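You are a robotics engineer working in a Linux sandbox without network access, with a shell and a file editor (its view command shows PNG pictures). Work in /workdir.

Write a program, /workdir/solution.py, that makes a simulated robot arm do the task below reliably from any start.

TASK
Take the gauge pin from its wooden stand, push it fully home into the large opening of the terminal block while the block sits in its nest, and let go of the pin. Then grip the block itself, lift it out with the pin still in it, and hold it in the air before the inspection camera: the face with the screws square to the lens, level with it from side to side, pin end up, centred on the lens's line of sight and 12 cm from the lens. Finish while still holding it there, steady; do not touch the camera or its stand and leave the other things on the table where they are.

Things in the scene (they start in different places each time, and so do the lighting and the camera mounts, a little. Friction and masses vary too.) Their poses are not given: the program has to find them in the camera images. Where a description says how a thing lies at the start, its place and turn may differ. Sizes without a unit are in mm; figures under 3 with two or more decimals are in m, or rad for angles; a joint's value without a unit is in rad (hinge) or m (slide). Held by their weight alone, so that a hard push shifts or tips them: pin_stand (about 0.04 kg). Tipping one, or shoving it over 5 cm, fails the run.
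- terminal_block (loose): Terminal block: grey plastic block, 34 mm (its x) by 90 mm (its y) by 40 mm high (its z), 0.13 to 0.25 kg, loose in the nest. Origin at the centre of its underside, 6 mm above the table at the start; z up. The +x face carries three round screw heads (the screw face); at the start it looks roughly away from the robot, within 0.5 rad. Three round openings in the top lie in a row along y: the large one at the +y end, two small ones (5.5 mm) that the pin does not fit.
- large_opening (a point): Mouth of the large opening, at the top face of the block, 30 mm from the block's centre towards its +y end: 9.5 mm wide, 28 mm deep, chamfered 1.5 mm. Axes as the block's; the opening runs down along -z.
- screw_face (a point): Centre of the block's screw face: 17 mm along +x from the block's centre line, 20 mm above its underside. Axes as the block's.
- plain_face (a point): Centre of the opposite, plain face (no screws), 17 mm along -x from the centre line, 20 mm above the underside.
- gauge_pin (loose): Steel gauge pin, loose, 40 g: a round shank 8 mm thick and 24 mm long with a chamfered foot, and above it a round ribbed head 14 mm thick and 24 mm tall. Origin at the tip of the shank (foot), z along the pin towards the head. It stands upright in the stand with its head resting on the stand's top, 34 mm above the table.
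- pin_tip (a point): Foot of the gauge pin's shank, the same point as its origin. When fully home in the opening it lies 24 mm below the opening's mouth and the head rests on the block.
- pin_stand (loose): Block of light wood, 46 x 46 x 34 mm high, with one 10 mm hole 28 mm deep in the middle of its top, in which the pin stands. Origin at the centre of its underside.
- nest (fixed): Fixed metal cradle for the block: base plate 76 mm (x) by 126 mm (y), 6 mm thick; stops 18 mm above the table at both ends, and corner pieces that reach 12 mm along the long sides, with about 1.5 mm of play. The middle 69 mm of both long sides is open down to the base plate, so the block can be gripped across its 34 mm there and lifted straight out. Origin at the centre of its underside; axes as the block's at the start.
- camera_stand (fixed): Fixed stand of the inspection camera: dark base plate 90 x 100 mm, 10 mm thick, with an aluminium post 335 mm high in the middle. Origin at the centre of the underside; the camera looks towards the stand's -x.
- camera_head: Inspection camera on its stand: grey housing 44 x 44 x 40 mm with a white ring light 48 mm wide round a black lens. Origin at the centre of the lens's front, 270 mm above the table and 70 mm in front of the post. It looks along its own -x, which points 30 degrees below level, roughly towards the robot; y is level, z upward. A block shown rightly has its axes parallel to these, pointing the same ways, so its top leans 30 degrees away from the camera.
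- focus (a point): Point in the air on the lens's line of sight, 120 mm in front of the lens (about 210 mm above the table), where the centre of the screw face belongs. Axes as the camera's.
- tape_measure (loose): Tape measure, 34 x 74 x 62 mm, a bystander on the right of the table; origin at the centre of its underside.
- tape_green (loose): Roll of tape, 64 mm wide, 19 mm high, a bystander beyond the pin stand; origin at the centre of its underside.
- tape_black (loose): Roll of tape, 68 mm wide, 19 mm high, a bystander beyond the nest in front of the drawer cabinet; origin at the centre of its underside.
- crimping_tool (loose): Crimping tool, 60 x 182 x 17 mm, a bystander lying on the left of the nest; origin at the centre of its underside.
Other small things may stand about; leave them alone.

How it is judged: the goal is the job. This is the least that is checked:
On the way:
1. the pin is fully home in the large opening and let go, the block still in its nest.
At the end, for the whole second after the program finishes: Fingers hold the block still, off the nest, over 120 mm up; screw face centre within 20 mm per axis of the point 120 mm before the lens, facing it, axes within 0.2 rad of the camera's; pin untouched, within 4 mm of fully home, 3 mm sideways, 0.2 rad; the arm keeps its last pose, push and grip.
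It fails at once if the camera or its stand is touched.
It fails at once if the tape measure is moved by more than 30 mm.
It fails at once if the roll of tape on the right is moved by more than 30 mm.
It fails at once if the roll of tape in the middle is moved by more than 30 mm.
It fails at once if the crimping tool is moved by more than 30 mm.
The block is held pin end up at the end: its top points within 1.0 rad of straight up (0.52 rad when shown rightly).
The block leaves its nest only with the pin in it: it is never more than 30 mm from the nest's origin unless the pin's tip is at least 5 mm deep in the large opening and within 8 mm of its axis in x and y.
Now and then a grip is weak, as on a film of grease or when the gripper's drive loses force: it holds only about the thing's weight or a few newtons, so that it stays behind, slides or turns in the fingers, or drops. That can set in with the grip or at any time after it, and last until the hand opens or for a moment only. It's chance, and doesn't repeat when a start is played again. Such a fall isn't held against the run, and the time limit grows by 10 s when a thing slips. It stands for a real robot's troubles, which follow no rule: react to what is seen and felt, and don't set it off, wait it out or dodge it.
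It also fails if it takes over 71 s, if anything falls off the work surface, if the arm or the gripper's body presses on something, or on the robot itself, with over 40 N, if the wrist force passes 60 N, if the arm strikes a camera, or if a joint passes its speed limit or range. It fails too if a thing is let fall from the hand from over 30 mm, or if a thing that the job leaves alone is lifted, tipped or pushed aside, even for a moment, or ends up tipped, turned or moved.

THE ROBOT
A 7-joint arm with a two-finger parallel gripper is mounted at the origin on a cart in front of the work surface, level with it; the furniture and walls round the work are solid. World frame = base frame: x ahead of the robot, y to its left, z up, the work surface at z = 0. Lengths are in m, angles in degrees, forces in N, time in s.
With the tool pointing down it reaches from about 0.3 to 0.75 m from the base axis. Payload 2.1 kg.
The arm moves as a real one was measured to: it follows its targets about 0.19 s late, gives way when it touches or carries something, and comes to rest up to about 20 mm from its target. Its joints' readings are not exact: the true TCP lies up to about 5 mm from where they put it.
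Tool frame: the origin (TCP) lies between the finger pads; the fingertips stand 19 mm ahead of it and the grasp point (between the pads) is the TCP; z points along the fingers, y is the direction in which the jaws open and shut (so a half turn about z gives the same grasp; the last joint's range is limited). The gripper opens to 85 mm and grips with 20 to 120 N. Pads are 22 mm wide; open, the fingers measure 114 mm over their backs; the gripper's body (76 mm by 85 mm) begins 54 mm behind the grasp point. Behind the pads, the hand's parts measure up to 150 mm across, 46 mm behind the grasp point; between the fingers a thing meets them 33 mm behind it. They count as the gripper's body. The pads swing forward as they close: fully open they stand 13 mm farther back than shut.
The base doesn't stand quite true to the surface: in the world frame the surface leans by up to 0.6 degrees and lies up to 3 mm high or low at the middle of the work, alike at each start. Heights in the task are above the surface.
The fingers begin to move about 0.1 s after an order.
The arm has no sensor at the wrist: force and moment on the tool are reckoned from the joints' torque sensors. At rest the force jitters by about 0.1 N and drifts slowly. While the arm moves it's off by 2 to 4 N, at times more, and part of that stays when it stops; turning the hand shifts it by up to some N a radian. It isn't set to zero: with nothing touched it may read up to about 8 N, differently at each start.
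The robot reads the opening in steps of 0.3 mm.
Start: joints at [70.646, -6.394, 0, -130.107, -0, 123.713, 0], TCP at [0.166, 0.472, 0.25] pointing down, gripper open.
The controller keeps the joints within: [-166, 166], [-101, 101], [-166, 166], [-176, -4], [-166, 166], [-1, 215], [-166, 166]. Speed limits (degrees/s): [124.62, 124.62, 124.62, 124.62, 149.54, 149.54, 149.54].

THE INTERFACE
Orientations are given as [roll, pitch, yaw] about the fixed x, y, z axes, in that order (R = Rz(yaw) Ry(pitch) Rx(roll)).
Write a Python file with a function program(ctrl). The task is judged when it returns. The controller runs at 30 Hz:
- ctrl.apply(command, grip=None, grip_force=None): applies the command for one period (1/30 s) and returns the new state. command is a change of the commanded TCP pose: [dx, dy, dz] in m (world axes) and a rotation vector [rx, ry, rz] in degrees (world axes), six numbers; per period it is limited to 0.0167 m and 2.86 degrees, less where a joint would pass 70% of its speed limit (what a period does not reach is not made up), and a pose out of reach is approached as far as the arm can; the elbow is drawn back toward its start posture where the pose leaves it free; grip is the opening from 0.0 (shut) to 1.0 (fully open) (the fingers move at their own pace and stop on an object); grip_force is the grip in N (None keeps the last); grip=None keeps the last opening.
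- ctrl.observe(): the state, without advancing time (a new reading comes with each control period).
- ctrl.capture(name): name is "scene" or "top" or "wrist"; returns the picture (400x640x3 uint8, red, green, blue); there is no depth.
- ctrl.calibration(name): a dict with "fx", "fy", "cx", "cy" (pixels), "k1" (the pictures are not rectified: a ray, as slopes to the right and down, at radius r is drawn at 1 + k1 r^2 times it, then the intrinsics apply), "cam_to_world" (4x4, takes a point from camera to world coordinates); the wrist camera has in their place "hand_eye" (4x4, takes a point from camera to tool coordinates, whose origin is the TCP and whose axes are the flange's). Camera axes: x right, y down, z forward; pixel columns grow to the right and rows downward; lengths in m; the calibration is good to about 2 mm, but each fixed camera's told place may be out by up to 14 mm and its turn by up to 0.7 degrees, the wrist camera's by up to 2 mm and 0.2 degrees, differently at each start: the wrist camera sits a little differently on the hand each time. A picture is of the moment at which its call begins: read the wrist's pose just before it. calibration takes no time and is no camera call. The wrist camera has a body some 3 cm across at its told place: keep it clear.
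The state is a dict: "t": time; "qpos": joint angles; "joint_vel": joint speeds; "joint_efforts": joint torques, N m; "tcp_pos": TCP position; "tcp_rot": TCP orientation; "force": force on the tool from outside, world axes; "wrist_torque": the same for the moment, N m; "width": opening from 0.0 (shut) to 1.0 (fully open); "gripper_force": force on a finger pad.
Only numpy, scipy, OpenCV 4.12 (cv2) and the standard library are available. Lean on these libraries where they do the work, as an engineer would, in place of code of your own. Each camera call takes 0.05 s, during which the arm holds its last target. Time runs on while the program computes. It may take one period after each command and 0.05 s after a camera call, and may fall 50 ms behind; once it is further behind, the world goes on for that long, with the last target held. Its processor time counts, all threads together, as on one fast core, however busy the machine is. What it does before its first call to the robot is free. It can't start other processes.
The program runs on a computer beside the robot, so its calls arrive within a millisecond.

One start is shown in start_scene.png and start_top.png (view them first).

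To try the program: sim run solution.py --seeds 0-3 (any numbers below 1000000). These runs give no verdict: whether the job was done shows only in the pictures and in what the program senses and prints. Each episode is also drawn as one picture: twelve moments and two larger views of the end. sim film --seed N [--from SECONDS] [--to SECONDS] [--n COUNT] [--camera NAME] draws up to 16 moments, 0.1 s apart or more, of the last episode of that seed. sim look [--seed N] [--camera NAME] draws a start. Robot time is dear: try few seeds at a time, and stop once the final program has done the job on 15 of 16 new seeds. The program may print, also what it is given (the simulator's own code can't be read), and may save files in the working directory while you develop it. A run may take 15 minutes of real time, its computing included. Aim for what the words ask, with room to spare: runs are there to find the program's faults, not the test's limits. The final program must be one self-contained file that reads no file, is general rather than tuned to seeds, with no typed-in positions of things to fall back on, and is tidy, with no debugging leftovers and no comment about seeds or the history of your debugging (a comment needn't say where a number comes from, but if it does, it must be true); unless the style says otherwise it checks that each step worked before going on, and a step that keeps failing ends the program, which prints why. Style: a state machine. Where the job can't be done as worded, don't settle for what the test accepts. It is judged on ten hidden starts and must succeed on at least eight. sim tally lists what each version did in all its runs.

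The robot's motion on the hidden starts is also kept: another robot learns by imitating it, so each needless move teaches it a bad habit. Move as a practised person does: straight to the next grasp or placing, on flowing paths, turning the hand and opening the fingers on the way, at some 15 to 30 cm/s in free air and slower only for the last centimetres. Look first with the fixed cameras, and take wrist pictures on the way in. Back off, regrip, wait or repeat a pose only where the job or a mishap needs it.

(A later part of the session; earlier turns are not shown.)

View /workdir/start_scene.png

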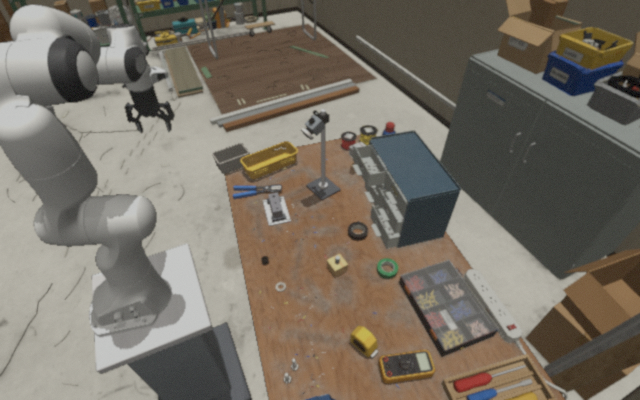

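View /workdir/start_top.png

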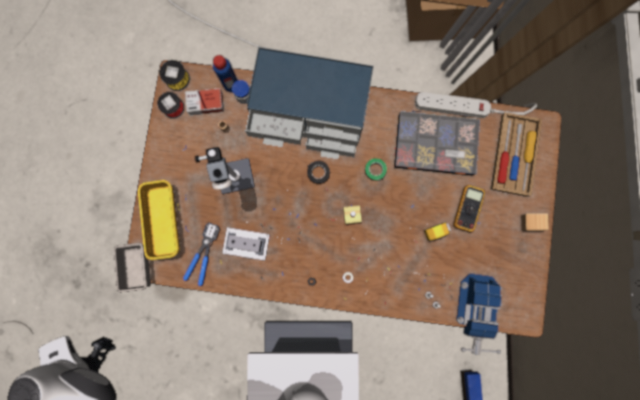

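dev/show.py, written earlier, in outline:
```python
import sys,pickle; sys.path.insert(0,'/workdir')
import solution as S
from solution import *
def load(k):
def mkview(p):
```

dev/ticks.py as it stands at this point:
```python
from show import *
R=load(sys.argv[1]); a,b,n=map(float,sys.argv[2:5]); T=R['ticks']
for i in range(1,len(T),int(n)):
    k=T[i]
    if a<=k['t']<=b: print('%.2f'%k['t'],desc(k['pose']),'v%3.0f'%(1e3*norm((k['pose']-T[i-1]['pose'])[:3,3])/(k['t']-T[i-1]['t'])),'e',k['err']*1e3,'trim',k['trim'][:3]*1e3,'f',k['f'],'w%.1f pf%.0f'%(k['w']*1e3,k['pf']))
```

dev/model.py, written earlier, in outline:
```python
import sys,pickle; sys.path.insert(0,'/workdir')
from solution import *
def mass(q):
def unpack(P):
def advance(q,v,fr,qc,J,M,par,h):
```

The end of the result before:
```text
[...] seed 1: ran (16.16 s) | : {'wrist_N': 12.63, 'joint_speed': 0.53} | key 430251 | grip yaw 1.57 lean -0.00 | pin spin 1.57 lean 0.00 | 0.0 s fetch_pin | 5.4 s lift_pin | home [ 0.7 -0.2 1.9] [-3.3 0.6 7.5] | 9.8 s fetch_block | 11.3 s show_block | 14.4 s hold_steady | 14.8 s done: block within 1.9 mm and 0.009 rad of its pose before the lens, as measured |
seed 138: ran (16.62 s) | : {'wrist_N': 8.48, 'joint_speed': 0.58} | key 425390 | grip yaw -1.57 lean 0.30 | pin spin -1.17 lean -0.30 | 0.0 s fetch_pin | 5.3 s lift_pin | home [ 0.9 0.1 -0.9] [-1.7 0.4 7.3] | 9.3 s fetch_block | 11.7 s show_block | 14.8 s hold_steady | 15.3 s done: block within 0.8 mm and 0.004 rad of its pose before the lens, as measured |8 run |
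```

```bash
cd /workdir/dev; cat > at.py <<'E'
from show import *
import subprocess
rows=[]
for spec in sys.argv[1:]:
    k,z,*ts=spec.split(',');R=load(k);T=np.array([p[1]['t'] for p in R['pics']])
    subprocess.run(['python3','show.py',k,z]+[str(abs(T-float(t)).argmin()) for t in ts]);rows.append(cv2.imread('a.png'))
cv2.imwrite('a.png',np.vstack(rows))
E
python3 at.py 440414,1,7.2,9.7,10.4,12.7,14.5,16.8 434052,1,7.0,7.8,7.8 411121,1,12.0,12.7,15 423694,2.5,8.3,9.8,10.8; python3 show.py 434052 | tail -5;  python3 show.py 423694 | awk '$2>5.5 && $2<14.5' | grep -v -e BLOCK -e "-- T"| cut -c1-90; python3 ticks.py 440414 9.5 10.3 3; python3 ticks.py 423694 5 11.4 6 | cut -c1-130
```

View /workdir/dev/a.png

```text
21 7.92 PIN    0.38 -- T [606.7 -49.    4.7 -77.3  90.    0. ] [6. 6. 4.]
21 7.92 PIN    0.69 ok T [ 611.5  -48.8    2.8  162.9   86.8 -109.1] [0.6 0.8 3. ]
21 7.92 PIN    0.75 ok T [ 612.   -48.5    1.9  169.6   86.5 -101.3] [0.6 0.8 3. ]
21 7.92 PIN    0.79 ok T [ 612.2  -48.6    1.3 -177.5   87.8  -87.7] [0.6 0.8 3. ]
21 7.92 PIN    0.80 ok T [ 612.6  -48.6    0.8 -154.1   89.1  -63.1] [0.6 0.8 2.9]
17 6.35 STAND  0.97 ok T [ 499.9 -108.     1.9   -0.3   -0.6  -19.7] [0.2 0.2 0.9]
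17 6.35 PIN_HEAD 1.00 ok T [-0.  -0.3  0.  -0.  -0.   0. ] [0.1 0.2 0.2]
18 6.45 STAND  0.94 ok T [ 500.  -107.8    2.    -0.2   -0.6  -19.8] [0.2 0.2 0.7]
18 6.45 FULL_NEST 0.78 ok T [579.8  37.5   0.4  -0.2  -0.7 -22.2] [0.2 0.5 0.8]
19 6.67 STAND  0.91 ok T [ 500.1 -108.1    2.    -0.2   -0.6  -19.8] [0.2 0.2 0.6]
19 6.67 FULL_NEST 0.81 ok T [579.8  37.1   0.4  -0.3  -0.6 -22.3] [0.2 0.4 0.6]
20 6.98 STAND  0.86 ok T [ 499.4 -108.6    2.4   -0.1   -0.6  -19.9] [0.2 0.2 0.8]
20 6.98 FULL_NEST 0.81 ok T [578.9  36.4   0.5  -0.3  -0.5 -22.2] [0.2 0.5 0.7]
21 7.30 STAND  0.93 ok T [ 498.5 -108.8    2.3   -0.1   -0.6  -19.9] [0.2 0.3 0.8]
22 7.62 STAND  0.94 ok T [ 498.4 -107.7    1.5   -0.    -0.7  -19.8] [0.2 0.3 0.6]
23 7.93 STAND  0.91 ok T [ 498.7 -106.7    1.3   -0.    -0.7  -19.8] [0.2 0.2 0.5]
24 8.25 STAND  0.92 ok T [ 498.7 -106.2    1.1    0.    -0.7  -19.9] [0.2 0.2 0.4]
25 9.13 PIN    0.70 ok T [  -0.4   -1.1   45.8 -179.9   -0.1    0.1] [0.4 0.2 0.5]
26 9.45 PIN    0.65 ok   [  -0.2   -0.9   45.7 -180.    -0.     0.1] [0.3 0.1 0.5]
27 9.77 PIN    0.68 ok   [ -0.3  -0.7  45.7 179.9  -0.1   0.1] [0.3 0.1 0.5]
28 10.08 PIN    0.70 ok   [ -0.3  -0.7  45.8 179.9  -0.1   0.1] [0.3 0.1 0.5]
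28 10.08 FULL_NEST 0.82 ok T [581.8  38.8  -0.6  -0.2  -0.4 -22.2] [0.2 0.2 0.7]
29 10.40 PIN    0.68 ok   [ -0.3  -0.6  45.9 179.8  -0.    0. ] [0.3 0.1 0.5]
29 10.40 FULL_NEST 0.83 ok T [581.8  36.6  -0.9  -0.1  -0.3 -22.3] [0.1 0.2 0.5]
30 11.78 PIN    0.70 ok   [ -0.3  -0.6  45.9 179.8  -0.1   0. ] [0.3 0.1 0.5]
30 11.78 FULL_NEST 0.83 ok T [581.6  36.7  -0.7  -0.1  -0.2 -22.3] [0.1 0.2 0.4]
9.62 [ 514.6  -41.8   27.3 -180.    45.1   90.6] v 27 e [0.9 0.6 0.1 1.  0.3 0.5] trim [ 2.5 -3.7  5.4] f [-0.1  1.4 -7.9] w33.9 pf0
9.72 [515.2 -42.1  26.3 179.9  44.9  90.5] v 12 e [ 0.4  1.7  0.1 -0.4  0.6  2.4] trim [ 2.8 -2.9  5.4] f [-0.1  0.3 -7.7] w33.9 pf0
9.82 [515.7 -40.9  26.4 179.8  44.9  90.6] v 15 e [-0.4  0.8 -0.3 -2.8  2.5  2.1] trim [ 2.7 -2.3  5.4] f [-0.2 -0.  -7.6] w33.9 pf0
9.93 [515.9 -39.4  26.5 179.8  45.   90.9] v 13 e [-0.7 -0.7 -1.  -1.1  2.9 -0.4] trim [ 2.7 -2.3  5.4] f [-0.  -0.1 -7.1] w33.9 pf0
10.03 [515.9 -39.2  26.4 179.8  45.   90.9] v  5 e [-0.8 -1.5 -1.2  0.4  2.6 -1.9] trim [ 2.7 -2.3  5.4] f [-0.5 -0.2 -7.5] w20.7 pf0
10.12 [516.3 -40.5  26.7 179.7  45.1  90.8] v 20 e [-1.  -0.5 -1.1  0.4  3.3 -0.7] trim [ 2.7 -2.3  5.4] f [-0.2  2.  -2.8] w8.7 pf59
10.22 [516.5 -41.2  27.2 179.6  45.1  90.7] v  3 e [-1.4  0.6 -1.9  2.   4.7  0.6] trim [ 2.7 -2.3  5.4] f [-0.2  0.5 -5.1] w8.4 pf59
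5.15 [ 498.  -106.5   58.1  179.4    0.2   66.5] v  6 e [ 0.1  0.1  0.1 -0.7  2.3 -1. ] trim [ 2.3 -0.6  2.4] f [ 2.4 -0.8 -2.4] w
5.40 [ 498.6 -106.3   77.3  179.4    0.1   66.4] v129 e [-0.2 -0.3 -0.2 -2.9  1.3 -0.6] trim [ 2.3 -0.6  2.3] f [-0.1 -0.5 -3.9] w
5.60 [ 498.6 -104.7  109.8  179.4   -0.3   66.5] v163 e [-0.3 -0.5 -0.2 -5.5  3.8 -0.5] trim [ 2.2 -0.6  2.3] f [-1.3 -1.5 -4.5] w
5.85 [511.4 -83.  132.  179.3  -0.4  66.8] v155 e [-0.7  1.5 -3.3 -2.9  6.1 -4.1] trim [ 2.1 -0.6  2. ] f [-1.3 -3.7 -2.5] w0.0 pf
6.05 [528.6 -49.9 132.5 179.4  -0.3  66.9] v148 e [-0.5 -0.9  0.6 -1.5 -1.5 -2.9] trim [2.7 0.5 1.8] f [-0.   0.5 -4. ] w0.0 pf0
6.25 [530.4 -47.5 132.2 179.4  -0.2  66.7] v 45 e [-2.2 -4.4  1.2 -0.1 -0.9 -1.1] trim [2.7 0.5 1.8] f [ 0.7 -0.2 -4.2] w23.1 pf0
6.60 [530.3 -46.7 132.  179.4  -0.3  66.9] v 21 e [-2.  -3.1  1.5 -0.2 -1.5 -0.7] trim [ 1.9 -0.2  2.5] f [-0.3 -1.8 -5. ] w40.1 p
6.85 [525.3 -59.2 139.1 179.2  -0.3  66.8] v106 e [-1.2  0.9 -0.5  0.8  1.   0.2] trim [ 1.5 -0.6  2.7] f [ 1.7 -0.8 -5.6] w40.1 p
7.10 [510.5 -86.8 159.7 179.2  -0.3  67. ] v154 e [-1.2 -2.4 -2.  -1.6  3.2 -0.3] trim [ 1.2 -1.   2.3] f [-1.1 -2.1 -4.3] w40.1 p
7.30 [ 501.2 -102.9  160.1  179.3   -0.2   67.1] v 95 e [ 0.2  0.9 -1.4 -2.1  3.6  0.4] trim [ 0.9 -1.2  1.7] f [-1.6 -1.3 -2.2] w
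7.55 [ 499.1 -108.   126.8  179.5   -0.1   67.2] v182 e [-0.1 -0.4 -1.6 -3.5 -2.   3.7] trim [ 1.1 -1.2  1.6] f [-1.6 -1.5 -3. ] w
7.80 [ 495.9 -108.7   83.7  179.9    0.3   67.2] v110 e [  2.5   0.5   6.    0.5 -10.5   2.5] trim [ 1.5 -1.1  2.2] f [-0.8 -0.9 -
8.05 [ 497.8 -108.2   70.7  179.4   -0.    67.3] v 46 e [-0.4  0.3  0.1 -0.9 -0.1  1.5] trim [ 1.7 -1.   3.3] f [ 0.4 -1.2 -4.1] w
8.25 [ 497.3 -107.1   60.8  179.3   -0.1   67.3] v 53 e [ 0.7  0.4  0.1 -1.1  1.8  1.3] trim [ 2.3 -0.4  2.9] f [-0.7 -1.2 -3.9] w
8.50 [ 497.3 -106.1   56.8  179.3   -0.    67.5] v  7 e [ 0.9 -0.4  1.5  0.1  0.6 -2. ] trim [ 2.9 -0.7  3.5] f [-0.1 -1.6 -4.2] w
8.70 [ 497.6 -105.5   56.8  179.2   -0.1   67.5] v  4 e [ 0.5 -0.6  1.3  0.   1.9 -2.6] trim [ 2.9 -0.7  3.5] f [-1.8 -2.3  1.9] w
8.90 [ 497.8 -105.6   57.1  179.2   -0.1   67.5] v  2 e [ 0.3 -0.7  1.2 -0.6  2.6 -2.8] trim [ 3.1 -1.   4. ] f [ 0.2 -2.  -4.2] w
9.10 [ 497.5 -105.4   64.4  179.3   -0.1   67.4] v 77 e [ 0.6 -0.9 -0.6 -0.6  0.7 -1.2] trim [ 3.1 -1.2  4.1] f [-0.1 -0.9 -6.7] w
9.35 [ 498.8 -106.2   98.5  179.1   -0.2   67.4] v149 e [-0.4  0.2 -0.5 -1.3  6.1 -0.7] trim [ 3.1 -1.2  3.9] f [-0.4 -2.1 -5.3] w
9.60 [509.1 -92.7 123.  179.   -0.2  67.6] v103 e [-2.7 -0.6 -4.  -0.1  6.3 -4.1] trim [ 3.  -1.3  3.7] f [-2.  -3.8 -4.1] w11.7 p
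9.85 [537.2 -41.8 127.7 179.4   0.1  67.9] v323 e [-1.6  2.4 -0.2 -0.  -2.6 -4.8] trim [ 2.9 -1.2  3.7] f [-0.4 -1.7 -5.4] w11.7 p
10.05 [560.1   7.2 128.9 179.7   0.3  68.1] v242 e [-1.  -1.4  1.2 -0.8 -3.5 -6.5] trim [ 2.8 -1.3  3.7] f [-0.6 -1.6 -5.3] w11.7 
10.30 [585.3  50.9 128.8 179.4   0.2  68.1] v155 e [-2.7 -1.8  0.1  0.   1.4 -5.2] trim [ 2.4 -1.5  3.9] f [ 0.7 -1.9 -4.8] w11.7 
10.55 [592.1  67.5 109.3 179.7   0.3  68. ] v 83 e [ 1.  -1.3  1.7  2.3 -1.4 -2.2] trim [ 2.3 -2.1  4.3] f [-0.9 -1.6 -5.1] w11.7 
10.75 [593.8  64.   97.8 179.8   0.3  67.7] v 52 e [-0.2  0.4  1.5  3.   0.7 -0.3] trim [ 2.4 -2.7  5.6] f [ 0.8 -1.4 -5.3] w11.7 
10.95 [594.5  62.   92.9 179.7   0.2  67.5] v 10 e [-0.5  2.8 -0.3  3.4  1.1  3.8] trim [ 2.2 -1.   6.1] f [-0.7 -3.1 -0.4] w11.7 
11.15 [594.9  62.4  92.5 179.6   0.2  67.5] v  4 e [-1.1  2.1 -6.8  3.   3.6  2.6] trim [1.4 0.8 4.1] f [-2.1 -3.1  5.5] w11.7 pf6
11.35 [595.2  62.6  92.1 179.6   0.1  67.5] v  2 e [-0.  -0.   0.1 -0.   0.1 -0. ] trim [ 2.3 -1.6  6.1] f [-3.2 -3.7 11.5] w11.7 
<sys>:0: UserWarning: Gimbal lock detected. Setting third angle to zero since it is not possible to uniquely determine all angles.
```

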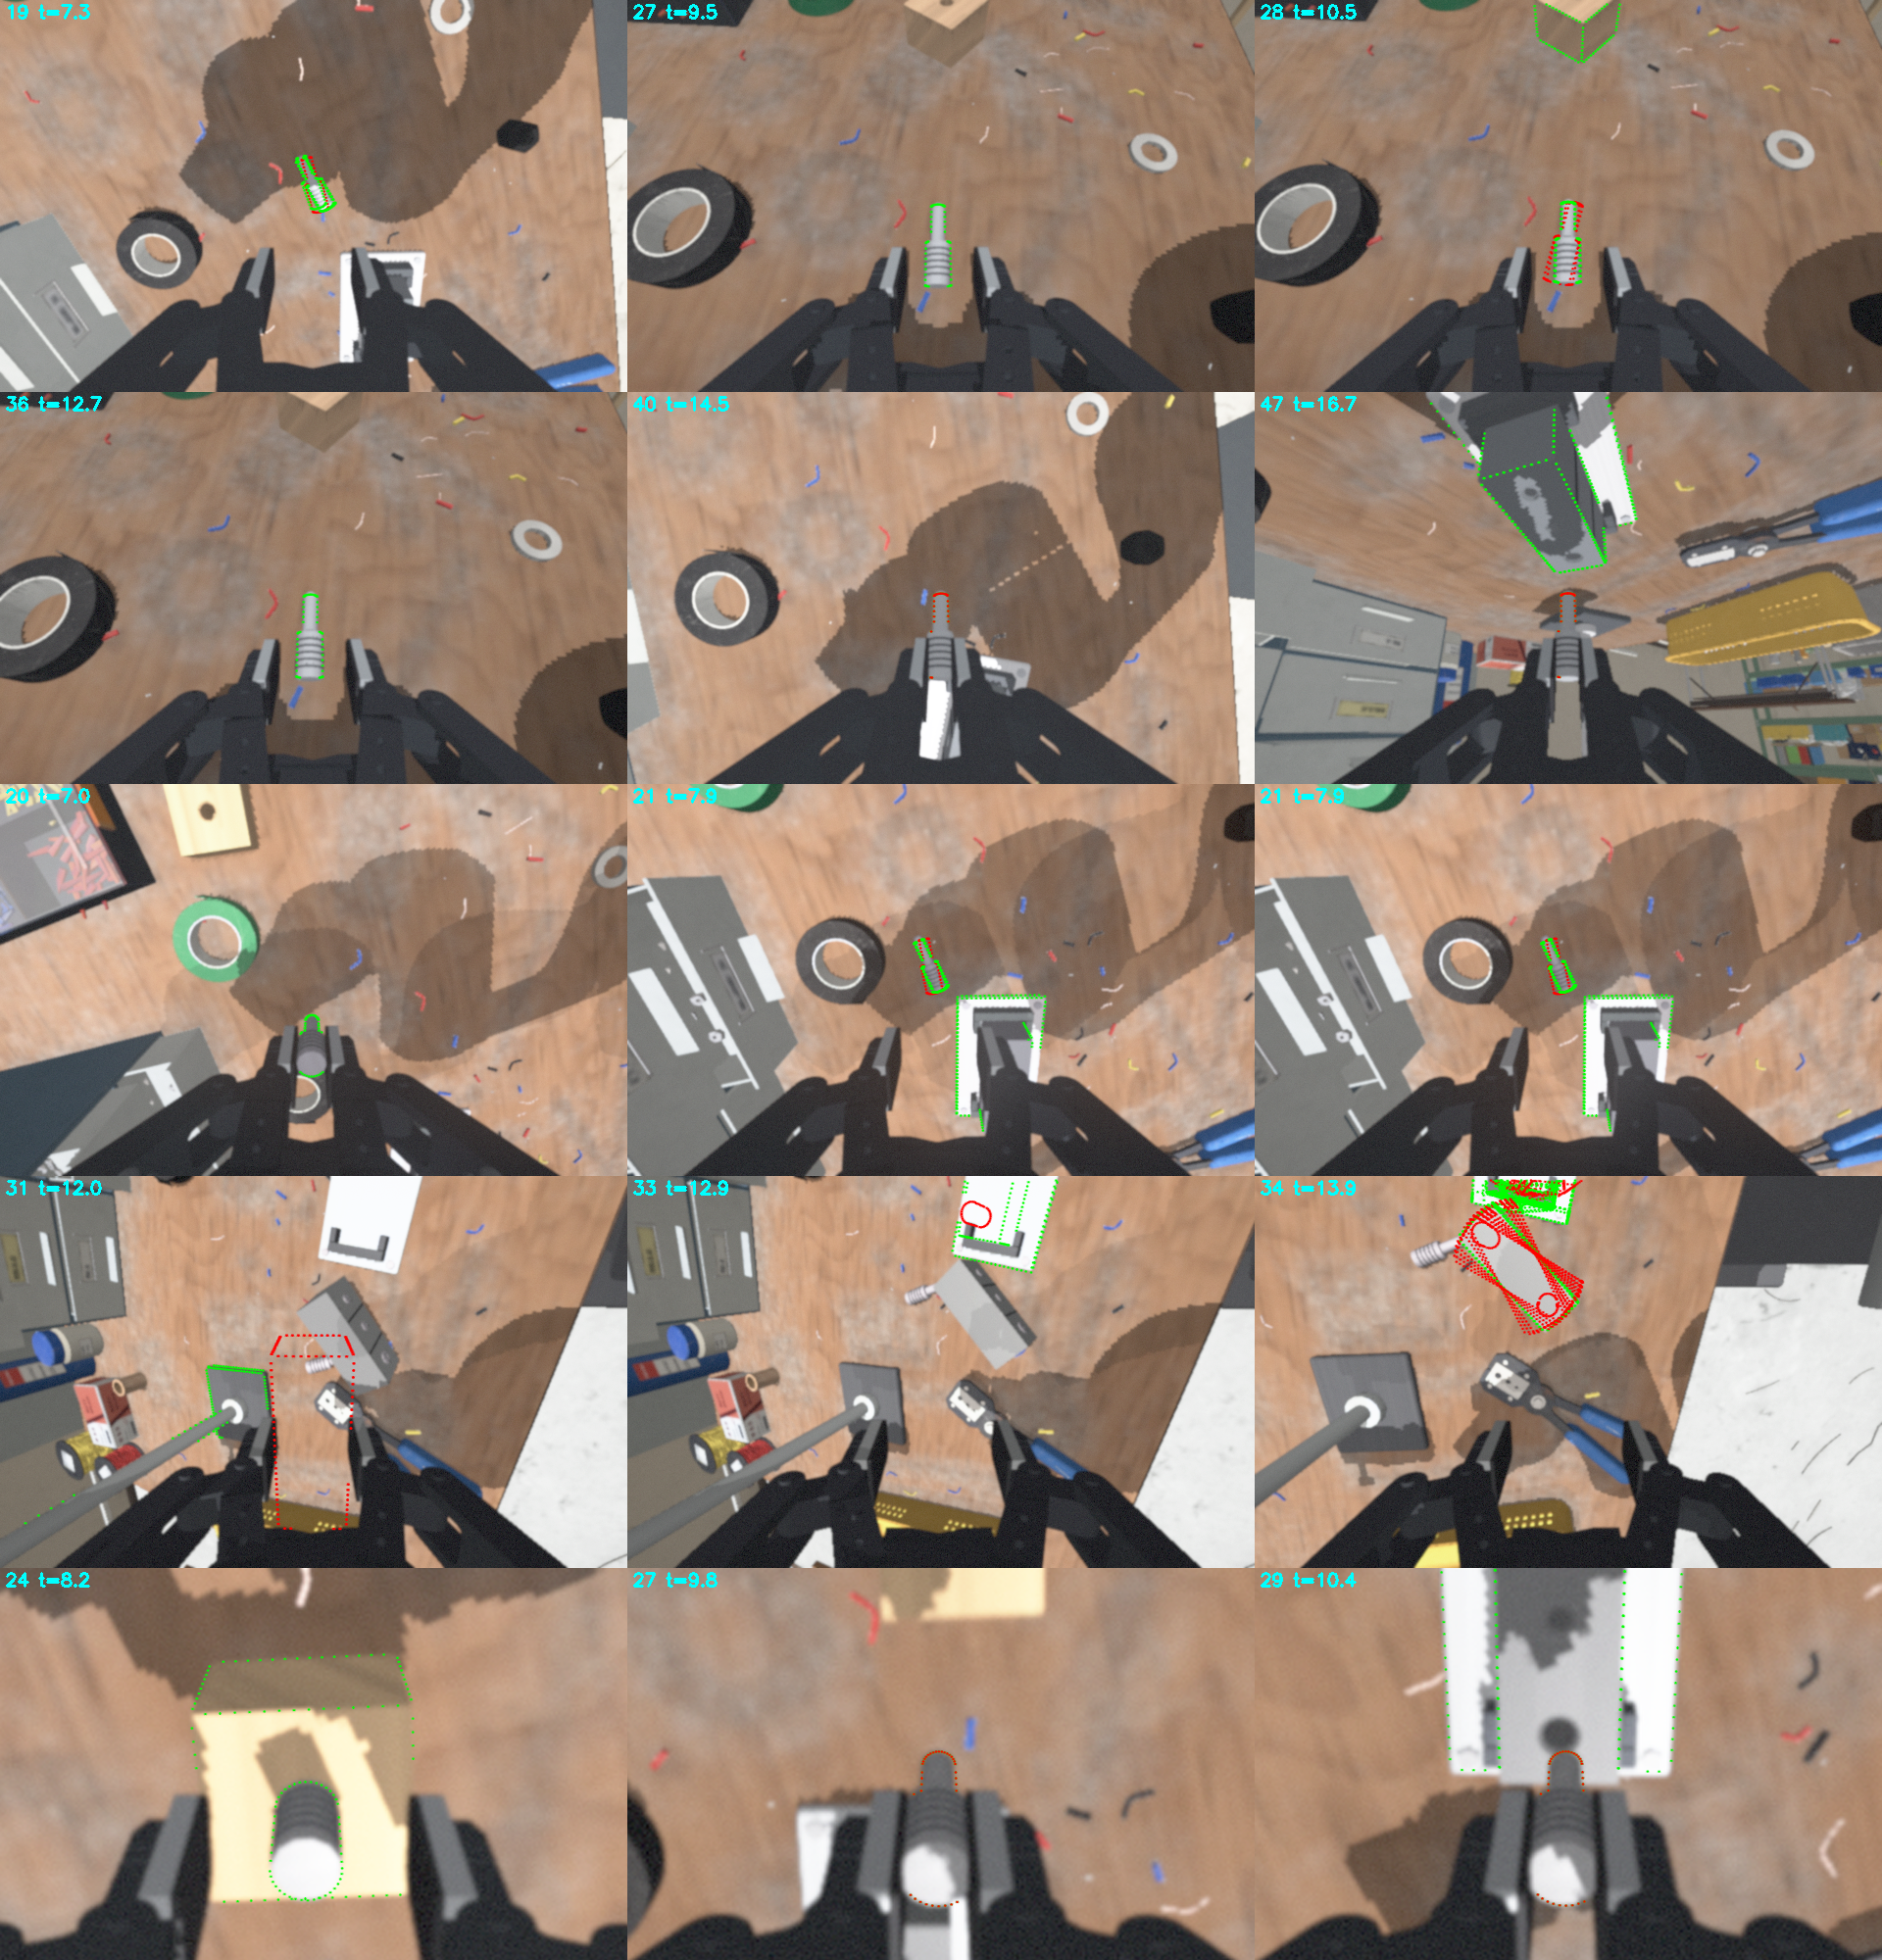

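```bash
cd /workdir/dev; cat > lat.py <<'E'
from show import *
for key in sys.argv[1:]:
    R=load(key);T=[k for k in R['ticks']];N=[f for f in R['fits'] if f['name'] in('NEST','FULL_NEST') and f['ok']][-1]['pose']
    I=[i for i,k in enumerate(T) if k['w']<.02 and norm((k['pose']-N)[:2,3])<.06 and k['pose'][2,3]<.122]
    if not I: continue
    T=T[I[0]:I[0]+42:3];ref=T[-1]['target']
    print(key,'z  ',np.array([k['pose'][2,3]*1e3 for k in T]))
    for a in (0,1): print('   tgt',np.array([(k['target']-ref)[a,3]*1e3 for k in T]),'\n   err',np.array([k['err'][a]*1e3 for k in T]))
E
python3 lat.py 423694 411121 409814 413797 430251 425390
cat > refit.py <<'E'
import os; os.environ['OPENBLAS_NUM_THREADS']='1'
from model import *
from show import load
from multiprocessing import Pool
np.set_printoptions(precision=2,suppress=True,linewidth=200)
def prep(key):
    T=load(key)['ticks'];t=np.array([k['t'] for k in T]);q=np.array([k['q'] for k in T]);qd=np.gradient(q,t,axis=0);fr=np.zeros(7);A=Arm;qc=[q[0]];cmd=T[0]['target']
    Js=[kinematics(a)[1] for a in q]
    for i in range(1,len(T)):
        k,p=T[i],T[i-1];el=t[i]-t[i-1];J=Js[i-1];v=twist_to(k['target'],p['target'])/el;r=qd[i-1]+np.linalg.pinv(J)@(v-J@qd[i-1])
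        fr+=-np.expm1(-abs(r)*el/.002)*(A.FRICTION*np.sign(r)-fr)
        off=J@np.linalg.solve(J.T@A.TOOL_STIFFNESS@J+A.JOINT_STIFFNESS,fr+A.DRAG*r)+k['trim']+np.clip(k['err']+.055*(k['err']-p['err'])/el,-3*A.ERROR_CAP,3*A.ERROR_CAP)
        s=twist_to(moved(k['target'],off),cmd);s/=max(1,norm(s[:3])/.015,norm(s[3:])/.047);cmd=moved(cmd,s)
        a=np.array([np.interp(t[i]+.17,t,q[:,j]) for j in range(7)])
        for _ in range(3): P,J=kinematics(a);a+=np.linalg.pinv(J)@twist_to(cmd,P)
        qc.append(a)
    n=min(i for i,k in enumerate(T) if k['w']<.02 and k['t']>7.5 and k['pose'][2,3]<.094)
    sp=norm(np.einsum('nij,nj->ni',np.array(Js),qd)[:,:3],axis=1)
    return t[:n],q,np.array(qc)[:n],Js,[mass(a) for a in q],1/(1+sp/.1)
D=[prep(k) for k in '423694 411121 409814 425390'.split()]
def one(a):
    d,P=a;t,q,qc,Js,Ms,w=D[d];par=unpack(P);x=np.tile(q[0],(len(P),1));v=x*0;fr=x*0;o=[]
    tk=np.c_[t-1/30+1e-4,t].ravel();qk=np.stack([np.vstack([qc[:1],qc[:-1]]),qc],1).reshape(-1,7)
    for i in range(1,len(t)):
        n=max(3,round((t[i]-t[i-1])*90));h=(t[i]-t[i-1])/n
        for k in range(n):
            tt=t[i-1]+h*(k+.5)-par[6];c=np.stack([np.interp(tt,tk-1/60,qk[:,j]) for j in range(7)],1);x,v=advance(x,v,fr,c,Js[i],Ms[i],par,h)
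        o.append((x-q[i])@Js[i].T*[1e3,1e3,1e3,200,200,200])
    from scipy.ndimage import gaussian_filter1d as g
    o=np.array(o);o=(o-.85*g(o,25,axis=0))*w[1:len(t),None,None]
    return np.hstack(o)
if __name__=='__main__':
  with Pool(4) as pool:
    sim=lambda P:np.hstack(pool.map(one,[(d,P) for d in range(4)])+[P[:,:33]*2,P[:,33:]*.5])
    p=np.load('par.npy')
    for it in range(12):
        r=sim(p+np.vstack([np.zeros(40),np.eye(40)*.02]));G=(r[1:]-r[0])/.02
        c=np.array([p-np.linalg.solve(G@G.T+l*np.eye(40),G@r[0])*s for l in (1,30,300,3000) for s in (1,.5)]);rr=sim(c);p=c[(rr**2).sum(1).argmin()];print(it,r[0].std().round(3),end=' | ')
    print();[print(a) for a in unpack(p[None])];np.save('par2.npy',p)
    J=D[0][3][200];kx,_,kq,_,f,*_=[a[0] for a in unpack(p[None])]
    print((J@np.linalg.solve(J.T*kx@J+np.diag(kq),np.diag(f)))[:3]*1e3);print((J@np.linalg.solve(J.T@Arm.TOOL_STIFFNESS@J+Arm.JOINT_STIFFNESS,np.diag(Arm.FRICTION)))[:3]*1e3)
E
python3 refit.py
```

```text
423694 z   [114.8 106.9 100.8  96.6  93.9  93.   92.8  92.4  92.2  92.1  93.9  97.6 101.6 104.3]
   tgt [-1.7 -1.5 -1.5 -1.4 -1.4 -1.4 -1.4 -1.4 -1.4  0.   0.   0.   0.   0. ] 
   err [ 0.6  0.9 -0.1 -0.2 -0.3 -0.7 -1.  -1.1 -1.4 -0.  -0.5 -0.2  0.2 -0.2]
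   tgt [3.3 2.7 2.2 2.  1.9 1.8 1.8 1.8 1.8 0.  0.  0.  0.  0. ] 
   err [-1.1 -1.3 -0.9  1.2  3.   2.5  2.1  2.   1.8 -0.1  0.1  0.3  0.4  0.4]
411121 z   [120.8 114.1 103.5  99.   96.1  93.6  90.8  87.4  83.5  79.7  76.3  73.6  71.5  69.7]
   tgt [-0.5 -0.4 -0.2 -0.1 -0.1 -0.  -0.  -0.  -0.  -0.  -0.  -0.  -0.   0. ] 
   err [-0.5 -0.1  0.6  0.7  0.   0.  -0.  -0.4 -0.2 -0.2 -0.2 -0.2 -0.1 -0. ]
   tgt [0.2 0.3 0.1 0.  0.  0.  0.  0.  0.  0.  0.  0.  0.  0. ] 
   err [-1.2  1.9  1.5  0.  -0.4 -0.6 -0.5 -0.3 -0.3 -0.3 -0.2  0.   0.  -0. ]
409814 z   [115.5 106.9 101.9  99.2  96.9  94.   90.3  86.2  82.4  79.1  76.2  73.9  72.   72.2]
   tgt [-0.9 -0.5 -0.2 -0.1 -0.   0.   0.   0.   0.   0.   0.   0.   0.   0. ] 
   err [-1.8 -0.5 -0.8 -1.3 -1.  -1.2 -1.1 -1.  -1.  -1.  -0.7 -0.2  0.1 -0.4]
   tgt [-0.4 -0.6 -0.7 -0.7 -0.8 -0.8 -0.8 -0.8 -0.8 -0.8 -0.8 -0.8 -0.8  0. ] 
   err [ 1.2  1.6  0.9  0.2  0.5  1.2  0.9  0.1 -0.3  0.1  0.6  0.4 -0.5  0. ]
413797 z   [121.3 112.8 106.4 100.4  95.5  92.3  90.4  87.9  84.1  79.8  75.9  73.2  71.4  70.1]
   tgt [-0.9 -0.3 -0.2 -0.1 -0.  -0.  -0.  -0.  -0.  -0.  -0.  -0.  -0.   0. ] 
   err [-0.6 -0.3  0.3 -0.3 -0.7 -0.1 -0.1 -0.2  0.2  0.5  0.4  0.4  0.4  0.3]
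   tgt [0.2 0.3 0.2 0.1 0.  0.  0.  0.  0.  0.  0.  0.  0.  0. ] 
   err [-1.8  1.4  1.4  1.   0.9  0.6 -0.1 -0.7 -0.4 -0.  -0.  -0.1 -0.1 -0.2]
430251 z   [121.7 112.  104.5  98.1  94.5  93.8  93.9  93.9  93.5  91.8  88.2  83.5  79.   75.6]
   tgt [-1.5 -0.6 -0.3 -0.1 -0.1 -0.  -0.  -0.  -0.  -0.  -0.  -0.  -0.   0. ] 
   err [-0.3  0.2  0.2  0.2  0.2 -0.  -0.4 -0.3 -0.1 -0.  -0.1 -0.  -0.  -0. ]
   tgt [-0.4  0.   0.   0.   0.   0.   0.   0.   0.   0.   0.   0.   0.   0. ] 
   err [-2.6  2.   2.   1.6  1.6  1.5  1.2  0.7  0.3  0.2  0.2 -0.  -0.  -0.1]
425390 z   [122.  116.1 105.  100.2  98.3  97.7  96.7  95.   94.5  93.7  85.5  74.7  72.6  73.4]
   tgt [-1.2 -0.7 -0.3 -0.2 -0.1 -0.  -0.  -0.  -0.  -0.  -0.  -0.  -0.   0. ] 
   err [-0.6 -0.8  1.1  1.6  0.8 -0.5 -0.9 -0.7 -0.6 -1.4 -0.9  1.4  0.8 -1.1]
   tgt [ 0.2  0.  -0.  -0.  -0.  -0.  -0.  -0.  -0.  -0.  -0.  -0.  -0.   0. ] 
   err [-2.   0.1  0.4 -0.6  0.1  1.4  1.7  0.9  0.   0.  -0.6 -0.1  0.4 -0.7]
0 0.552 | 1 0.458 | 2 0.433 | 3 0.429 | 4 0.428 | 5 0.428 | 6 0.428 | 7 0.428 | 8 0.428 | 9 0.428 | 10 0.428 | 11 0.428 | 
[[296.01 296.01 296.01  11.7   11.7   11.7 ]]
[[26.49 26.49 26.49  1.52  1.52  1.52]]
[[100.47  48.1  138.06  17.17  45.47  61.48  10.04]]
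[[13.33 10.03 16.26  5.41  5.17  6.61  1.37]]
[[0.46 1.01 0.84 0.66 0.98 1.52 0.33]]
[[0.25 0.21 0.15 0.11 0.11 0.18 0.06]]
[0.08]
[[ 1.6   0.52 -1.52 -1.19 -0.16 -0.14  0.03]]
[[ 0.18  1.35  0.28  2.8   0.15  0.69  0.13]
 [ 0.9  -0.45  1.31 -0.57  0.59 -0.35  0.52]
 [-0.03 -3.28 -0.09  0.19 -0.1  -1.22 -0.01]]
[[ 0.33  1.29  0.19  2.64  0.14  1.08  0.08]
 [ 1.66 -0.44  0.88 -0.55  0.56 -0.4   0.31]
 [-0.06 -3.66 -0.06  0.03 -0.08 -1.01 -0.01]]
```

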